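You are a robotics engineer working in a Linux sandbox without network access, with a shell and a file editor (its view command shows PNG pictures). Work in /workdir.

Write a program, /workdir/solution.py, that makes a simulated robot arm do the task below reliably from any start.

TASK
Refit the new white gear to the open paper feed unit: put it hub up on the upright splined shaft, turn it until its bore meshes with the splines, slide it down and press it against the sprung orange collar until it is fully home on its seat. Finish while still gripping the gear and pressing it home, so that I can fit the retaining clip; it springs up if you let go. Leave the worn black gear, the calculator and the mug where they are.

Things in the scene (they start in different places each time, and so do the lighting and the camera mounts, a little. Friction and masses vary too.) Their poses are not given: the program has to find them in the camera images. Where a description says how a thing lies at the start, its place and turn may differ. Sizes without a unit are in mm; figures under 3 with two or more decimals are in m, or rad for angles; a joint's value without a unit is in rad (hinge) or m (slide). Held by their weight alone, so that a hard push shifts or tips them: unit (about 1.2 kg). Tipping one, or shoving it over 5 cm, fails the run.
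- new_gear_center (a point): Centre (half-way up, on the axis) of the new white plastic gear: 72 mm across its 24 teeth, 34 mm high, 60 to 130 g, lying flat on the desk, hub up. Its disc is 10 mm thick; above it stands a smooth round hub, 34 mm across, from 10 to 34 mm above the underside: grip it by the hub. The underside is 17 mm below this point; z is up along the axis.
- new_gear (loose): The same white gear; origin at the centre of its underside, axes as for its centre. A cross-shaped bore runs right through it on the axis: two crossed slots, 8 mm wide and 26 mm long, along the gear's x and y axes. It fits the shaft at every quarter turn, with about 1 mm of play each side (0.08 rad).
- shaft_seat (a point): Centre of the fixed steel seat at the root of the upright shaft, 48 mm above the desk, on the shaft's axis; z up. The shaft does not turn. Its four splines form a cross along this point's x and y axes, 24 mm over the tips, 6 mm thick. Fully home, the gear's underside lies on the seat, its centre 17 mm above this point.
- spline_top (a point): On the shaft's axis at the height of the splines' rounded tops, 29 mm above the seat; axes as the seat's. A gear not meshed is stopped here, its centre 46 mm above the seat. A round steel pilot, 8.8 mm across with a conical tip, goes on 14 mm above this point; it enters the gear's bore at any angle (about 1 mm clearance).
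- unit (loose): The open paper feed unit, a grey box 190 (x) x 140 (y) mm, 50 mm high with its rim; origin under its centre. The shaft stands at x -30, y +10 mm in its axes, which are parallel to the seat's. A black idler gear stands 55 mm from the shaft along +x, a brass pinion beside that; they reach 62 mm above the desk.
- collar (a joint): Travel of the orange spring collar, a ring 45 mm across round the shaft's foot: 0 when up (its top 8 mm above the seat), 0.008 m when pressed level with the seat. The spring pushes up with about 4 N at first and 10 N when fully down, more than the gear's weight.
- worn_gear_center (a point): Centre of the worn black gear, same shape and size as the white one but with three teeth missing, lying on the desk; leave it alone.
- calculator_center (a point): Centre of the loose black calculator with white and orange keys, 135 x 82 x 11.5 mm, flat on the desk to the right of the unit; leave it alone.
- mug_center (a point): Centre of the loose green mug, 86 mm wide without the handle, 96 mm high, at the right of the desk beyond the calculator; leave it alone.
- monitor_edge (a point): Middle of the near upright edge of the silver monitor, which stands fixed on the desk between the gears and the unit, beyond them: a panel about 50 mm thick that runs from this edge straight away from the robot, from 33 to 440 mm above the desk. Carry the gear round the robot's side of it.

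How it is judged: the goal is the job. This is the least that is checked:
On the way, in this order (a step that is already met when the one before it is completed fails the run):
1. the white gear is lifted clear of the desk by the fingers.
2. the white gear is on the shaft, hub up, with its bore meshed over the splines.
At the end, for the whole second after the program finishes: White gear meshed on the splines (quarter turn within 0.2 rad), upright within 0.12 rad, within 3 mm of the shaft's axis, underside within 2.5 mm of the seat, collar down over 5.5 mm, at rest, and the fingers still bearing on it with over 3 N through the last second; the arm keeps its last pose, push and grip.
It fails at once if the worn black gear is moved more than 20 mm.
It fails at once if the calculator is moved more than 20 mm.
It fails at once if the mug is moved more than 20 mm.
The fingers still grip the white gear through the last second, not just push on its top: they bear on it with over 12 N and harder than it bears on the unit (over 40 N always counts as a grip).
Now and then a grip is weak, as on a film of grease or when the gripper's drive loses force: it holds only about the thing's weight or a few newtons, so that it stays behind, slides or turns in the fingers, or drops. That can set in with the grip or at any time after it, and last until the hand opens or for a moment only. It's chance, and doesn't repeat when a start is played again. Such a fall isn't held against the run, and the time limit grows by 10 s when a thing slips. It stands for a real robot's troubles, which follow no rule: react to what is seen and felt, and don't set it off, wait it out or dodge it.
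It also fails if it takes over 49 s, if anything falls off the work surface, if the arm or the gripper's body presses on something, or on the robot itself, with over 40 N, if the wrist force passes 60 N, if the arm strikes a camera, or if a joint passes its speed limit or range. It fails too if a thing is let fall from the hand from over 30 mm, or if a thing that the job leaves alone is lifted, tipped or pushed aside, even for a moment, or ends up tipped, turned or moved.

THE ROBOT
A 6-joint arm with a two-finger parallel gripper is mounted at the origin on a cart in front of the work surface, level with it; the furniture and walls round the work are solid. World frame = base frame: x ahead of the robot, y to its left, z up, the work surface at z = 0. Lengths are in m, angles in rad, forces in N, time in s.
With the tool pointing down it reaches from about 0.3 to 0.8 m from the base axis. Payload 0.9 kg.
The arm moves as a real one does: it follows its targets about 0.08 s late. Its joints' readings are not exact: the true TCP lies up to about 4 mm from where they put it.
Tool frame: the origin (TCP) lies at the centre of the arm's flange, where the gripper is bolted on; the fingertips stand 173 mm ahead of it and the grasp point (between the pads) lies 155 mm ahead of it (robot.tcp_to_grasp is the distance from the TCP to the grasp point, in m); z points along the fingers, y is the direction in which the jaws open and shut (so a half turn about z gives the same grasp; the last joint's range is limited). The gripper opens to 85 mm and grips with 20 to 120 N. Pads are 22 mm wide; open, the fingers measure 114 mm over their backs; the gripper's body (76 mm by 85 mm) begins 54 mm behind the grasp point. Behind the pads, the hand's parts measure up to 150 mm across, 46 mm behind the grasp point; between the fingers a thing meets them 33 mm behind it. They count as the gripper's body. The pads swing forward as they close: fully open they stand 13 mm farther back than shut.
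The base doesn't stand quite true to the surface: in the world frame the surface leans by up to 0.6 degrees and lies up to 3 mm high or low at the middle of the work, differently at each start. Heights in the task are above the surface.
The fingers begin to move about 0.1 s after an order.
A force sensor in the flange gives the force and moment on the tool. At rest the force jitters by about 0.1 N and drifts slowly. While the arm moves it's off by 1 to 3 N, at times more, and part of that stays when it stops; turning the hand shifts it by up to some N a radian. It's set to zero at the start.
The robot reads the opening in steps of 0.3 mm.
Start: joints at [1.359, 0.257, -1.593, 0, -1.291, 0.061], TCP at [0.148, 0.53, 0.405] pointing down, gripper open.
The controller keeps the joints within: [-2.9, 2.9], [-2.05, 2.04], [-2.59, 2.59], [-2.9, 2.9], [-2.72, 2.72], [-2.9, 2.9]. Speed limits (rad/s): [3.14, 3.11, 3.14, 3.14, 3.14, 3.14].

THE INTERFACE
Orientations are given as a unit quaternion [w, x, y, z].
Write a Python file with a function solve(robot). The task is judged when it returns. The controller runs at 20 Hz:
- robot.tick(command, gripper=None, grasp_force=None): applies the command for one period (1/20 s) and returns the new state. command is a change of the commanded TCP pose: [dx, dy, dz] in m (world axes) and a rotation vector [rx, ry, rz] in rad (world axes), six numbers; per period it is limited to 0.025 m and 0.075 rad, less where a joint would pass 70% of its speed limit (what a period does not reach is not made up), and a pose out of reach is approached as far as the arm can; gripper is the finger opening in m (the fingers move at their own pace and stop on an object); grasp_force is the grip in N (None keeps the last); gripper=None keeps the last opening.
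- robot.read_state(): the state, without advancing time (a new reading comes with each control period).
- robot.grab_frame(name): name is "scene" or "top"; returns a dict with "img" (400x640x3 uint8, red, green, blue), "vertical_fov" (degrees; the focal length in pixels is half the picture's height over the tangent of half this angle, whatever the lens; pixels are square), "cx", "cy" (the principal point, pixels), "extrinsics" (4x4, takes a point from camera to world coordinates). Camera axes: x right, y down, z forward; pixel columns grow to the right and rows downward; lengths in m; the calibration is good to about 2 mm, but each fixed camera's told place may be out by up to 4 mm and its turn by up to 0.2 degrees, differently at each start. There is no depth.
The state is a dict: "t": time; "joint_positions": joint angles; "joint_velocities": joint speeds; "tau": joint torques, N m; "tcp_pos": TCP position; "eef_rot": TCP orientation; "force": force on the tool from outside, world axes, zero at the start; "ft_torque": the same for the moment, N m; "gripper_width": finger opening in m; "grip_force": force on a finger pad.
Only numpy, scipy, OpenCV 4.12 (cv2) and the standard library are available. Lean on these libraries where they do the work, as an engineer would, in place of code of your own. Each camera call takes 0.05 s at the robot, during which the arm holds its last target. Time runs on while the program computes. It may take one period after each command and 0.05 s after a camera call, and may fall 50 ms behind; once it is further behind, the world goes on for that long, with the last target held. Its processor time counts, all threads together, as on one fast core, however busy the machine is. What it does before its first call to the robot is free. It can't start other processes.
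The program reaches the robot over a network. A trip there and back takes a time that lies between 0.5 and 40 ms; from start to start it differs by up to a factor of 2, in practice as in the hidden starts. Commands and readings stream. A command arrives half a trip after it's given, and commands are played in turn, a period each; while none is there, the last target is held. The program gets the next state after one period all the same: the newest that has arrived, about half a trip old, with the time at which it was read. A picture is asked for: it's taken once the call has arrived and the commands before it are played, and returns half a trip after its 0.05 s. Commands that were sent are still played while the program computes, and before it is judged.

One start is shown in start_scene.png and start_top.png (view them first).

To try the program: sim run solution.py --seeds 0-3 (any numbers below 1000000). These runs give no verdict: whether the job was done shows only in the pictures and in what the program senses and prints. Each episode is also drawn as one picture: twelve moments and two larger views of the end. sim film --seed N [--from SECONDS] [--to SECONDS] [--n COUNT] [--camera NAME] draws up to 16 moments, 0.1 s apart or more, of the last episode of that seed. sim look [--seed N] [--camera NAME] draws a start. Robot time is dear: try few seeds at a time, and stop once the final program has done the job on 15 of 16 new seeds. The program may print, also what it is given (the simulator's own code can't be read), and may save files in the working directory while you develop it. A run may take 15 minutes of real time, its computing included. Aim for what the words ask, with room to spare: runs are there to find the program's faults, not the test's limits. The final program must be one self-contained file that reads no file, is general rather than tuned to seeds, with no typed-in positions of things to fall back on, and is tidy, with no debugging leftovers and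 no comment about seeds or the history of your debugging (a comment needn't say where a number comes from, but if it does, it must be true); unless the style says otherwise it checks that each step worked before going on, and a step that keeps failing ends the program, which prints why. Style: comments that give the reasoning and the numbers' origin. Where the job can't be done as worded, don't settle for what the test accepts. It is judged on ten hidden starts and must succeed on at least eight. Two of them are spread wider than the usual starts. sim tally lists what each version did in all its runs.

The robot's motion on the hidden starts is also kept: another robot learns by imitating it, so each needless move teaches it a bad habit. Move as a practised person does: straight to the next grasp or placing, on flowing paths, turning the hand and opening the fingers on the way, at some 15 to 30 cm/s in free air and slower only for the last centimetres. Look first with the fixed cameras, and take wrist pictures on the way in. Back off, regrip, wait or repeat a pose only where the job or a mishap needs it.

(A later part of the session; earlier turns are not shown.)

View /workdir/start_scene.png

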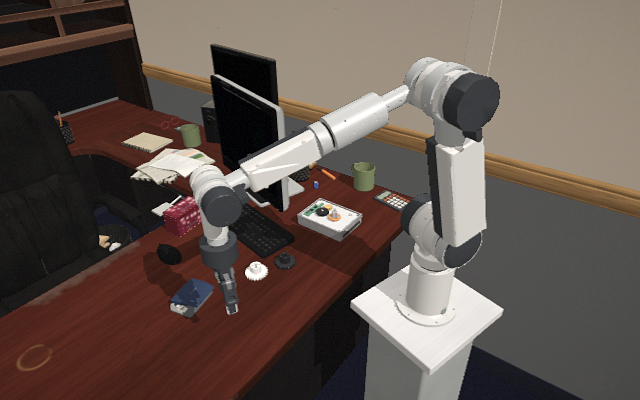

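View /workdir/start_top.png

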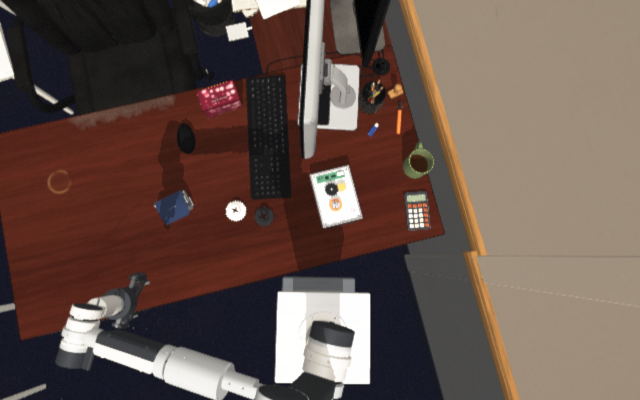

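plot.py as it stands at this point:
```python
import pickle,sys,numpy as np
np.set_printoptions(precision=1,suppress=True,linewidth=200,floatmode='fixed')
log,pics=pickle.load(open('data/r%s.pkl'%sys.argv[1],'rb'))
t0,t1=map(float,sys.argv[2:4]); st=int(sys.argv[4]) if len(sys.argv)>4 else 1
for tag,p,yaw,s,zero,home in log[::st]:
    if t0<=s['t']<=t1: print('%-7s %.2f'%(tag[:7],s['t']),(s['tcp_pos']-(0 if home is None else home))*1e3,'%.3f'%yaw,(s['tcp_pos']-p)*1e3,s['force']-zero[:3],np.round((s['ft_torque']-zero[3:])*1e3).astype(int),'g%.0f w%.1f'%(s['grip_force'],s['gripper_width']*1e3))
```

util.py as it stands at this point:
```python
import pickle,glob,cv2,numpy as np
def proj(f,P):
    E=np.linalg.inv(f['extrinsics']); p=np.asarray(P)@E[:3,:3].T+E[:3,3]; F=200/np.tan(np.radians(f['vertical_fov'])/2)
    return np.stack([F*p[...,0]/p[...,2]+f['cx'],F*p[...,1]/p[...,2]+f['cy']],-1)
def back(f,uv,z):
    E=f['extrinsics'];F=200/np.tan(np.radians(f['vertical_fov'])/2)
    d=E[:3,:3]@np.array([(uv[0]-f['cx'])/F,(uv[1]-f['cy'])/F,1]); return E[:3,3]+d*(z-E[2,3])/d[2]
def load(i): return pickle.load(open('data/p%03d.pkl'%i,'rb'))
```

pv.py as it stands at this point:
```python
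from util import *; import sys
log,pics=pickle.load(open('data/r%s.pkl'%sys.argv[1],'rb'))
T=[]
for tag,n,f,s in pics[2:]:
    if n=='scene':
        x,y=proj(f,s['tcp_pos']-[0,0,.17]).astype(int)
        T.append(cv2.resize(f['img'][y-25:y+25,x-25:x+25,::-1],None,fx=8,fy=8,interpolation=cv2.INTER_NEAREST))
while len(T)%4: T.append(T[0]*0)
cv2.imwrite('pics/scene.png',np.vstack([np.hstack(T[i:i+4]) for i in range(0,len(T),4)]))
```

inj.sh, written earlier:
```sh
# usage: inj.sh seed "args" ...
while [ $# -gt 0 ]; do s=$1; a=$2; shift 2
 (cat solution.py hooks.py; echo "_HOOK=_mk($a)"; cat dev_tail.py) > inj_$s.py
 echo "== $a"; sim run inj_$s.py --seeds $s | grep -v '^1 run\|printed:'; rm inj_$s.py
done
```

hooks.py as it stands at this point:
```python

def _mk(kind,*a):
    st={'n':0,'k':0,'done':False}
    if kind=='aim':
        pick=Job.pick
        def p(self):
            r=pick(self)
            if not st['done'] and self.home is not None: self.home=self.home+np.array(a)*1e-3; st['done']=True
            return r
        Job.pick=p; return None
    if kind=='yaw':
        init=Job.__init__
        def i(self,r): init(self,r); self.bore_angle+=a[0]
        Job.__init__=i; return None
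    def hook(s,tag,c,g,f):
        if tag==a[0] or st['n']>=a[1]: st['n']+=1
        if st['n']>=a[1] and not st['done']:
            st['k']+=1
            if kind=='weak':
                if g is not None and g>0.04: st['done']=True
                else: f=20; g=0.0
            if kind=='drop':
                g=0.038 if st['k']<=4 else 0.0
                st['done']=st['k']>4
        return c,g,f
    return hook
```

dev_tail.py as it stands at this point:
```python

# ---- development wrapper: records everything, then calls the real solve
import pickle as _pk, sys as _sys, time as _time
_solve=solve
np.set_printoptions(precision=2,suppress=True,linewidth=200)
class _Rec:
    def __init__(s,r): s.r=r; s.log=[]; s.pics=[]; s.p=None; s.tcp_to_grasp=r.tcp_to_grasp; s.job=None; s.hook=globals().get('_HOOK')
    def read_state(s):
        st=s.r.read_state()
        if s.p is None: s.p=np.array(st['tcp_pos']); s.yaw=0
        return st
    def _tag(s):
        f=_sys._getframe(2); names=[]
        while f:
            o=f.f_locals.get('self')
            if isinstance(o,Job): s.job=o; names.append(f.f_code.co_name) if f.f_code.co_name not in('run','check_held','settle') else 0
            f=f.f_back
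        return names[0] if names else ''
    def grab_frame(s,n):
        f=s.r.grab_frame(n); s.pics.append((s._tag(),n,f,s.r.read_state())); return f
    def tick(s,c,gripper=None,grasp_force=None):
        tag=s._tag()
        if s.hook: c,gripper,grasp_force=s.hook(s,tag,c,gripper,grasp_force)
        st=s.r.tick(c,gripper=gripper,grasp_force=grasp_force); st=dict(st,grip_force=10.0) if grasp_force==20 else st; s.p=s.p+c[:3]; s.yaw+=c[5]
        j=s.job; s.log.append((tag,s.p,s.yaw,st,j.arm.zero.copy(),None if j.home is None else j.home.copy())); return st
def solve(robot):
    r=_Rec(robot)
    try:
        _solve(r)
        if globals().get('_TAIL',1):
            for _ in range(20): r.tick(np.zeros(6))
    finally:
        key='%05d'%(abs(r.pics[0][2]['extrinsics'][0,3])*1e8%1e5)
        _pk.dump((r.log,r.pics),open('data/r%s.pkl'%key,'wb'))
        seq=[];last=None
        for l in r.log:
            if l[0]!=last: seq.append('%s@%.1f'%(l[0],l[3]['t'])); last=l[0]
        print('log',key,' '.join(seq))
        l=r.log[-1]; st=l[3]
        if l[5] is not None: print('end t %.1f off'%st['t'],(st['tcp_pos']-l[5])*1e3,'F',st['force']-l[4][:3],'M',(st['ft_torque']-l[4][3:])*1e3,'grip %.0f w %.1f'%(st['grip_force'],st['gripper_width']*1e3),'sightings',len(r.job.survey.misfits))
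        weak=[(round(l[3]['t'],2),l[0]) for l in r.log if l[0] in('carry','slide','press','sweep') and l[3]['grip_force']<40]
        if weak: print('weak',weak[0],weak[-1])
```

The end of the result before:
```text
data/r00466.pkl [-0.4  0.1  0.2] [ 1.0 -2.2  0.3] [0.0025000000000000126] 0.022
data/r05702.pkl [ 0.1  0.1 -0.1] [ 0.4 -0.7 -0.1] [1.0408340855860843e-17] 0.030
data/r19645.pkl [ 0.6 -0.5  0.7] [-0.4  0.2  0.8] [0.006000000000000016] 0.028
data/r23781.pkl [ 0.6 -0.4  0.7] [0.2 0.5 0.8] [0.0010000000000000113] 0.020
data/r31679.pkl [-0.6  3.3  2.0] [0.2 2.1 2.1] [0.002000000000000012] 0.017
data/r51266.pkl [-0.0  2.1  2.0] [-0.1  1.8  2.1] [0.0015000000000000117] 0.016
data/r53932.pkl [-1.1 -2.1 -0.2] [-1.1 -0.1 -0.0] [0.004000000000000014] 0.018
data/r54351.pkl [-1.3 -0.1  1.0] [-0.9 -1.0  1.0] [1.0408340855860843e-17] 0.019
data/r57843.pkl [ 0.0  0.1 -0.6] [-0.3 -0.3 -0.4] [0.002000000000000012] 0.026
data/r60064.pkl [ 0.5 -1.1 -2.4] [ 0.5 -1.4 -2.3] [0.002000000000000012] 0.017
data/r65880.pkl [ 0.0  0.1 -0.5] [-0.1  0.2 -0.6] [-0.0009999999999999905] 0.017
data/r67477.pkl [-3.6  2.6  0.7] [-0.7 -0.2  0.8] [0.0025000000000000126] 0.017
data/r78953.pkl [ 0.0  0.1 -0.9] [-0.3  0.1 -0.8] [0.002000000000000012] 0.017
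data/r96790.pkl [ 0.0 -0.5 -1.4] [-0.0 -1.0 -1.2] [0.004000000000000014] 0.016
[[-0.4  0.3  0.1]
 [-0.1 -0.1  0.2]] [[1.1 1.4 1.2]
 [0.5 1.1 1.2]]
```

```bash
cd /workdir; python3 - <<'E'
h=open('hooks.py').read()
h=h.replace("            if kind=='drop':","""            if kind=='loose':
                if g is not None and g>0.04: st['done']=True
                else: g=a[2]
            if kind=='drop':""")
open('hooks.py','w').write(h)
t=open('dev_tail.py').read().replace("'check_held','settle'","'check_held','settle','thread'")
open('dev_tail.py','w').write(t)
E
sh inj.sh 15 "'yaw',0.16" 12 "'aim',-5,3,0" 13 "'aim',2,-8,0" 16 "'yaw',-0.6" 18 "'drop','carry',34" 19 "'drop','carry',28" 20 "'loose','carry',26,0.033"
```

```text
== 'yaw',0.16
seed 15: ran (12.02 s, 0.07 s of it while the program computed)
  peaks (forces smoothed over 0.04 s; joint_speed as a share of its limit): {'wrist_N': 21.44, 'joint_speed': 0.23}
    The gear is home and held there.
    log 14134 reach@0.2 touch_disc@2.5 pick@3.5 carry@3.9 slide@6.0 sweep@7.7 slide@8.1 press@8.2 @9.8
    end t 10.7 off [ 2.9  -1.42 -1.66] F [-2.49  2.36 21.41] M [476.38 540.14  23.06] grip 62 w 32.6 sightings 7
seed 15 drawn, picture: /workdir/pics/film_49_15.png
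== 'aim',-5,3,0
seed 12: ran (14.68 s, 0.07 s of it while the program computed)
  peaks (forces smoothed over 0.04 s; joint_speed as a share of its limit): {'wrist_N': 24.73, 'joint_speed': 0.18}
    The gear is home and held there.
    log 23781 reach@0.2 touch_disc@2.5 pick@3.5 carry@3.9 slide@6.1 towards_pilot@7.3 hop@8.7 slide@9.6 press@11.0 @12.4
    end t 13.4 off [-0.3  -1.25  0.76] F [-4.65 -0.58 25.14] M [-177.53  913.81  -33.39] grip 65 w 32.6 sightings 7
seed 12 drawn, picture: /workdir/pics/film_50_12.png
== 'aim',2,-8,0
seed 13: ran (15.0 s, 0.09 s of it while the program computed)
  peaks (forces smoothed over 0.04 s; joint_speed as a share of its limit): {'wrist_N': 21.27, 'joint_speed': 0.25}
    The gear is home and held there.
    log 57843 reach@0.2 touch_disc@2.7 pick@3.7 carry@4.1 slide@7.0 towards_pilot@7.8 hop@9.2 slide@9.8 press@11.3 @12.8
    end t 13.7 off [-1.05  3.44 -0.41] F [-4.56  2.48 21.57] M [534.31 968.74 -29.69] grip 63 w 31.7 sightings 7
seed 13 drawn, picture: /workdir/pics/film_51_13.png
== 'yaw',-0.6
seed 16: ran (16.32 s, 0.06 s of it while the program computed)
  peaks (forces smoothed over 0.04 s; joint_speed as a share of its limit): {'wrist_N': 26.86, 'joint_speed': 0.27}
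    The gear is home and held there.
    log 51266 reach@0.2 touch_disc@2.5 pick@3.4 carry@3.8 slide@6.2 sweep@7.4 slide@10.9 press@11.9 @14.1
    end t 15.0 off [0.31 0.57 2.06] F [-1.43  2.59 25.95] M [314.45 112.44 -82.15] grip 65 w 31.7 sightings 7
seed 16 drawn, picture: /workdir/pics/film_52_16.png
== 'drop','carry',34
seed 18: ran (13.36 s, 0.05 s of it while the program computed)
  peaks (forces smoothed over 0.04 s; joint_speed as a share of its limit): {'wrist_N': 21.63, 'joint_speed': 0.4}
    5.7 s: the gear slipped out of the fingers
    The gear is home and held there.
    log 00466 reach@0.2 touch_disc@2.4 pick@3.2 carry@3.7 @5.7 regrip@5.8 touch_disc@6.5 regrip@9.6 press@9.9 @11.1
    end t 12.1 off [-0.13 -0.02  0.36] F [-5.66  1.27 19.39] M [ 306.01 1231.11    5.56] grip 62 w 31.7 sightings 7
    weak (5.41, 'carry') (5.66, 'carry')
seed 18 drawn, picture: /workdir/pics/film_53_18.png
== 'drop','carry',28
seed 19: ran (14.82 s, 0.05 s of it while the program computed)
  peaks (forces smoothed over 0.04 s; joint_speed as a share of its limit): {'wrist_N': 22.9, 'joint_speed': 0.23}
    5.3 s: the gear slipped out of the fingers
    8.4 s: no firm hold on the gear at the shaft
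    Stopped: the fallen gear is not to be seen
    log 96790 reach@0.2 touch_disc@2.3 pick@3.2 carry@3.6 @5.4 regrip@5.5 touch_disc@6.6 regrip@7.8 search@8.4 @12.6
    end t 13.5 off [-124.8   220.91  100.72] F [-0.48  0.72 -0.7 ] M [  1.79  -9.54 -19.47] grip 0 w 56.1 sightings 7
    weak (5.06, 'carry') (5.31, 'carry')
seed 19 drawn, picture: /workdir/pics/film_54_19.png
== 'loose','carry',26,0.033
seed 20: ran (13.22 s, 0.06 s of it while the program computed)
  peaks (forces smoothed over 0.04 s; joint_speed as a share of its limit): {'wrist_N': 25.54, 'joint_speed': 0.43}
    8.0 s: the grip went weak
    The gear is home and held there.
    log 54351 reach@0.2 touch_disc@2.7 pick@3.7 carry@4.1 slide@6.0 press@7.6 regrip@8.1 touch_disc@8.8 regrip@9.5 press@9.8 @11.0
    end t 11.9 off [-0.39 -0.71  1.  ] F [-4.81  1.54 21.28] M [ 364.92 1049.53  -36.84] grip 63 w 31.7 sightings 7
    weak (5.42, 'carry') (8.02, 'press')
seed 20 drawn, picture: /workdir/pics/film_55_20.png
```

View /workdir/pics/film_54_19.png

```bash
cd /workdir; python3 plot.py 96790 4.9 8.5 3;  python3 plot.py 14134 7.2 9.8 2; python3 plot.py 51266 10.5 14.2 3; cat > pv.py <<'E'
from util import *; import sys
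log,pics=pickle.load(open('data/r%s.pkl'%sys.argv[1],'rb'))
T=[]
for tag,n,f,s in pics[:2]+pics[4:]:
        x,y=proj(f,log[-1][5]-[0,0,.17]).astype(int)
        T.append(cv2.resize(f['img'][y-40:y+40,x-40:x+40,::-1],None,fx=6,fy=6,interpolation=cv2.INTER_CUBIC))
while len(T)%3: T.append(T[0]*0)
cv2.imwrite('pics/scene.png',np.vstack([np.hstack(T[i:i+3]) for i in range(0,len(T),3)]))
E
python3 pv.py 96790
```

View /workdir/pics/scene.png

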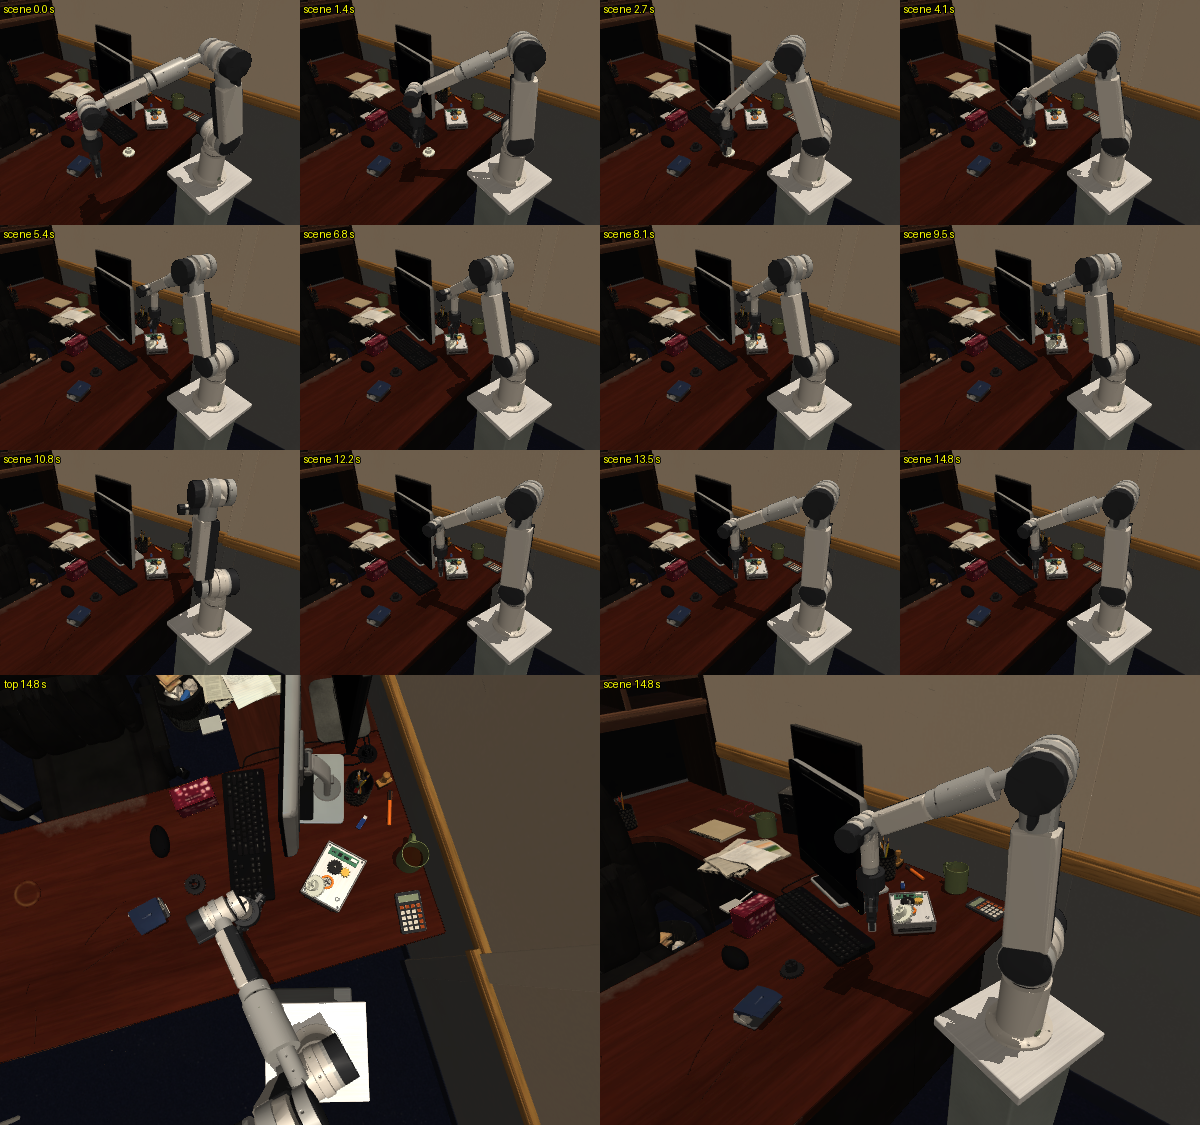

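```text
carry   4.96 [-45.0  68.4  75.0] -0.834 [-11.7  19.2   1.0] [-0.7  0.4 -1.4] [-17  15 -22] g59 w32.3
carry   5.11 [-22.6  34.9  81.0] -0.837 [-9.6 15.7  3.3] [-0.5 -0.4  0.2] [-48 -32   9] g0 w38.1
carry   5.26 [-6.3 10.7 80.8] -0.837 [-4.6  8.1  7.8] [ 0.8 -0.2  0.7] [-53 -70 -17] g0 w32.0
        5.41 [-0.6  1.0 68.8] -0.837 [-1.4  2.2  5.1] [ 0.7 -0.5 -0.3] [-36 -18  -4] g0 w9.8
regrip  5.56 [ 0.5 -0.3 64.3] -0.837 [-0.4  1.0  0.6] [-0.3  0.1  0.1] [ -3   0 -11] g0 w0.0
regrip  5.71 [ 0.6 -0.3 64.3] -0.837 [-0.2  0.9  0.5] [-0.1 -0.0 -0.2] [ -2 -19   6] g0 w20.7
regrip  5.86 [ 0.6 -0.8 64.3] -0.837 [-0.2  0.4  0.5] [-0.2  0.1  0.2] [-8 -6 -1] g0 w43.3
regrip  6.01 [ 0.7 -1.1 64.3] -0.837 [-0.2  0.1  1.3] [-0.3 -0.1 -0.3] [  7  19 -18] g0 w56.1
regrip  6.16 [ 2.2 -1.1 61.7] -0.837 [ 1.9 -0.6  9.8] [0.1 0.2 0.4] [ -4 -35  -5] g0 w56.1
regrip  6.31 [ 1.0 -1.0 48.3] -0.837 [ 1.0 -1.0  3.3] [-0.3 -0.6 -1.0] [ -5  -3 -19] g0 w56.1
regrip  6.46 [ 0.3 -1.0 45.2] -0.837 [ 0.3 -1.0  0.2] [0.2 0.1 0.3] [ -5  -6 -16] g0 w56.1
touch_d 6.61 [ 0.3 -1.0 45.0] -0.837 [ 0.3 -1.0  1.6] [0.3 0.2 0.5] [-11   4   1] g0 w56.1
touch_d 6.76 [ 0.1 -0.5 43.5] -0.837 [ 0.1 -0.5  2.5] [0.2 0.1 0.2] [  9  -5 -20] g0 w56.1
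touch_d 6.91 [ 0.1 -0.1 40.6] -0.837 [ 0.1 -0.1  2.0] [0.0 0.7 0.1] [  7   0 -17] g0 w56.1
touch_d 7.06 [ 0.0  0.1 38.0] -0.837 [0.0 0.1 1.8] [ 0.1  0.3 -0.0] [ -5   7 -13] g0 w56.1
touch_d 7.21 [ 0.0  0.1 35.5] -0.837 [0.0 0.1 1.7] [ 0.0  0.3 -0.0] [-19   6  21] g0 w56.1
touch_d 7.36 [ 0.0  0.1 33.1] -0.837 [0.0 0.1 1.7] [-0.3 -0.1  0.3] [13  1  8] g0 w56.1
touch_d 7.51 [ 0.0  0.1 30.7] -0.837 [0.0 0.1 1.7] [-0.4 -0.3  0.4] [6 6 7] g0 w56.1
touch_d 7.66 [ 0.3  0.1 29.0] -0.837 [ 0.3  0.1 -5.3] [ 0.1 -1.2  3.8] [-51  17 -22] g2 w56.1
regrip  7.81 [-1.1  0.1 31.1] -0.837 [-1.1  0.1 -3.2] [ 0.1  0.0 -0.3] [ 15   3 -14] g0 w56.1
regrip  7.96 [-1.1  0.1 32.1] -0.837 [-1.1  0.1 -2.2] [ 0.0  0.3 -0.8] [  6 -18   7] g0 w42.7
regrip  8.11 [-0.4  0.1 33.6] -0.837 [-0.4  0.1 -0.7] [-0.1  0.3 -0.8] [ -3 -19 -19] g0 w20.1
regrip  8.26 [-0.2  0.1 34.4] -0.837 [-0.2  0.1  0.1] [ 0.0  0.3 -0.6] [ 14 -25 -13] g0 w0.3
search  8.41 [-0.1  0.1 34.7] -0.837 [-0.1  0.1  0.3] [ 0.0  0.4 -0.6] [  8 -14  -9] g0 w0.0
slide   7.22 [ 0.4 -0.3 25.5] -0.741 [0.3 0.2 1.9] [ 0.6 -2.8  5.3] [-592   -1   32] g60 w32.6
slide   7.33 [ 0.5 -1.0 24.5] -0.741 [0.4 0.3 1.3] [ 0.5 -0.7  3.1] [-152  -62   57] g60 w32.6
slide   7.42 [ 0.5 -1.3 24.2] -0.741 [0.4 0.0 1.5] [-0.3  1.9  7.4] [328  56 107] g60 w32.6
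slide   7.53 [ 0.5 -1.3 24.2] -0.741 [ 0.4 -0.1  1.5] [-1.0  2.2  8.0] [358 150  91] g60 w32.6
slide   7.62 [ 0.5 -1.3 24.2] -0.741 [ 0.5 -0.2  0.5] [-0.5  2.1  8.0] [358 158  97] g60 w32.6
sweep   7.72 [ 0.5 -1.3 24.1] -0.706 [ 0.6 -0.6  0.7] [0.8 0.7 6.3] [  81 -176   41] g60 w32.6
sweep   7.83 [ 0.3 -1.3 23.8] -0.671 [ 0.3 -0.6  0.9] [ 1.8 -0.7  1.3] [-173 -347   39] g60 w32.6
sweep   7.92 [ 0.3 -1.3 23.1] -0.671 [-0.7 -0.1  1.2] [ 2.6 -0.2  1.2] [-150 -423   28] g60 w32.6
sweep   8.03 [ 0.3 -1.3 21.1] -0.671 [-2.0  0.3  0.3] [2.7 0.6 1.1] [ -85 -537   50] g60 w32.6
slide   8.12 [ 0.8 -1.3 19.4] -0.671 [-1.9  0.4 -0.6] [-0.1  1.3  0.7] [72  5 33] g60 w32.6
press   8.22 [ 1.2 -1.3 18.2] -0.671 [-1.5  0.3  0.7] [-1.1  1.4  1.6] [190 263  47] g60 w32.6
press   8.32 [ 1.6 -1.4 16.5] -0.671 [-0.9  0.2  1.4] [-2.6  1.3  1.1] [ 76 476  52] g60 w32.6
press   8.43 [ 2.4 -1.4 14.8] -0.671 [0.1 0.1 2.3] [-2.4  0.9  0.7] [ 70 447  53] g60 w32.6
press   8.53 [ 3.1 -1.5 13.1] -0.671 [0.9 0.0 3.1] [-2.5  0.3  0.8] [ 32 427  44] g60 w32.6
press   8.62 [ 3.2 -1.5 10.8] -0.671 [ 1.3 -0.0  3.4] [-1.4  1.1  0.8] [ -6 261  39] g60 w32.6
press   8.72 [ 3.0 -1.4  7.9] -0.671 [1.1 0.0 3.2] [0.2 0.9 0.2] [-25  -3  13] g60 w32.6
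press   8.82 [ 2.9 -1.4  5.5] -0.671 [1.0 0.1 3.1] [-0.0  1.1  5.0] [139  63  12] g60 w32.6
press   8.93 [ 2.9 -1.4  3.7] -0.671 [1.0 0.0 2.6] [0.6 1.1 6.4] [184 -73  21] g60 w32.6
press   9.03 [ 2.8 -1.4  2.4] -0.671 [1.0 0.1 2.5] [1.1 1.1 7.4] [ 222 -130   18] g60 w32.6
press   9.12 [ 2.8 -1.4  1.3] -0.671 [1.0 0.0 2.6] [0.9 1.0 8.1] [153 -35   5] g60 w32.6
press   9.22 [ 2.8 -1.4  0.2] -0.671 [1.0 0.0 2.7] [0.4 1.1 9.1] [229  13  18] g60 w32.6
press   9.32 [ 2.8 -1.4 -0.8] -0.671 [1.0 0.0 2.7] [0.3 1.3 9.4] [272  52  17] g61 w32.6
press   9.43 [ 2.9 -1.4 -1.6] -0.671 [1.0 0.0 3.0] [-2.2  2.5 20.2] [463 414  33] g61 w32.6
press   9.53 [ 2.9 -1.4 -1.7] -0.671 [1.0 0.1 2.9] [-2.7  2.3 21.7] [473 539  10] g62 w32.6
press   9.62 [ 2.9 -1.4 -1.7] -0.671 [1.0 0.1 2.8] [-2.6  2.5 21.7] [494 521  21] g62 w32.6
press   9.72 [ 2.9 -1.4 -1.7] -0.671 [1.0 0.1 2.7] [-2.7  2.4 21.6] [499 515  29] g62 w32.6
sweep   10.52 [-0.6  0.8 28.0] -0.613 [ 0.6 -1.8  1.7] [-1.3  0.3  8.8] [-114   39 -158] g60 w31.7
sweep   10.67 [-0.5  0.8 27.8] -0.653 [ 0.6 -1.8  1.6] [-1.5 -0.2  8.0] [-144   70  -88] g61 w31.7
sweep   10.82 [-0.6  0.8 27.3] -0.653 [ 0.5 -1.8  1.6] [-0.1  0.3  3.3] [ -95 -220 -128] g60 w31.7
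slide   10.97 [-0.6  0.8 26.1] -0.661 [-0.2 -0.9  1.1] [ 0.7 -2.1  4.9] [-561 -457 -225] g60 w31.7
slide   11.12 [-0.5  0.9 24.3] -0.678 [-1.5  0.4 -0.2] [ 1.4 -0.5  3.7] [-162 -649 -219] g60 w31.7
slide   11.27 [ 0.1  0.9 23.2] -0.689 [-1.5  0.6 -0.5] [-1.3  0.4  2.7] [-126   45 -147] g60 w31.7
slide   11.42 [ 0.3  0.9 22.4] -0.693 [-1.2  0.7  0.6] [-2.5  0.2  1.9] [-110  258 -132] g60 w31.7
slide   11.57 [ 0.6  0.9 21.2] -0.695 [-0.1  0.9  0.6] [-6.0 -0.5  2.3] [-225  942 -159] g60 w31.7
slide   11.72 [ 1.0  0.6 20.9] -0.698 [1.6 0.8 1.1] [-5.2  1.7  1.6] [ 228  747 -127] g60 w31.7
press   11.87 [ 0.3  0.6 19.6] -0.699 [1.5 0.4 1.8] [-0.8  1.7  0.9] [266 -42 -95] g60 w31.7
press   12.02 [-0.3  0.6 17.7] -0.699 [0.9 0.2 3.8] [-1.0  2.3  1.6] [ 244 -125 -104] g60 w31.7
press   12.17 [-0.3  0.6 13.5] -0.699 [0.8 0.0 3.3] [0.8 2.1 1.4] [ 210 -465 -112] g60 w31.7
press   12.32 [-0.1  0.6  9.6] -0.699 [ 0.6 -0.1  2.9] [0.9 2.5 5.9] [ 285 -476 -115] g61 w31.7
press   12.47 [0.2 0.6 7.0] -0.699 [ 0.6 -0.2  2.1] [0.6 2.1 7.6] [ 269 -325 -102] g61 w31.7
press   12.62 [0.2 0.6 5.3] -0.699 [ 0.6 -0.3  2.2] [-0.5  1.9  8.5] [ 283 -190 -107] g61 w31.7
press   12.77 [0.2 0.6 3.7] -0.699 [ 0.6 -0.3  2.3] [-0.1  1.3  9.7] [ 220 -126  -86] g61 w31.7
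press   12.92 [0.2 0.6 2.2] -0.699 [ 0.6 -0.3  2.3] [-0.9  2.1 11.4] [ 211  -50 -103] g62 w31.7
press   13.07 [0.3 0.6 2.1] -0.699 [ 0.7 -0.3  2.4] [-3.9  2.6 28.0] [336 613 -78] g65 w31.7
press   13.22 [0.3 0.6 2.1] -0.699 [ 0.7 -0.3  2.0] [-4.1  2.5 27.9] [332 638 -74] g65 w31.7
press   13.37 [0.3 0.6 2.1] -0.699 [ 0.7 -0.3  1.6] [-4.2  2.7 27.9] [345 611 -94] g65 w31.7
press   13.52 [0.3 0.6 2.1] -0.699 [ 0.7 -0.3  1.1] [-3.9  2.6 28.0] [337 607 -89] g65 w31.7
press   13.67 [0.3 0.6 2.1] -0.699 [ 0.7 -0.3  0.7] [-3.8  2.6 28.0] [350 610 -81] g65 w31.7
press   13.82 [0.3 0.6 2.1] -0.699 [ 0.7 -0.3  0.3] [-3.4  2.6 27.3] [350 481 -95] g65 w31.7
press   13.97 [0.3 0.6 2.1] -0.699 [ 0.7 -0.3 -0.0] [-2.8  2.7 26.8] [320 362 -90] g65 w31.7
        14.12 [0.3 0.6 2.1] -0.699 [ 0.7 -0.3 -0.1] [-1.9  2.6 26.1] [314 220 -98] g65 w31.7
```

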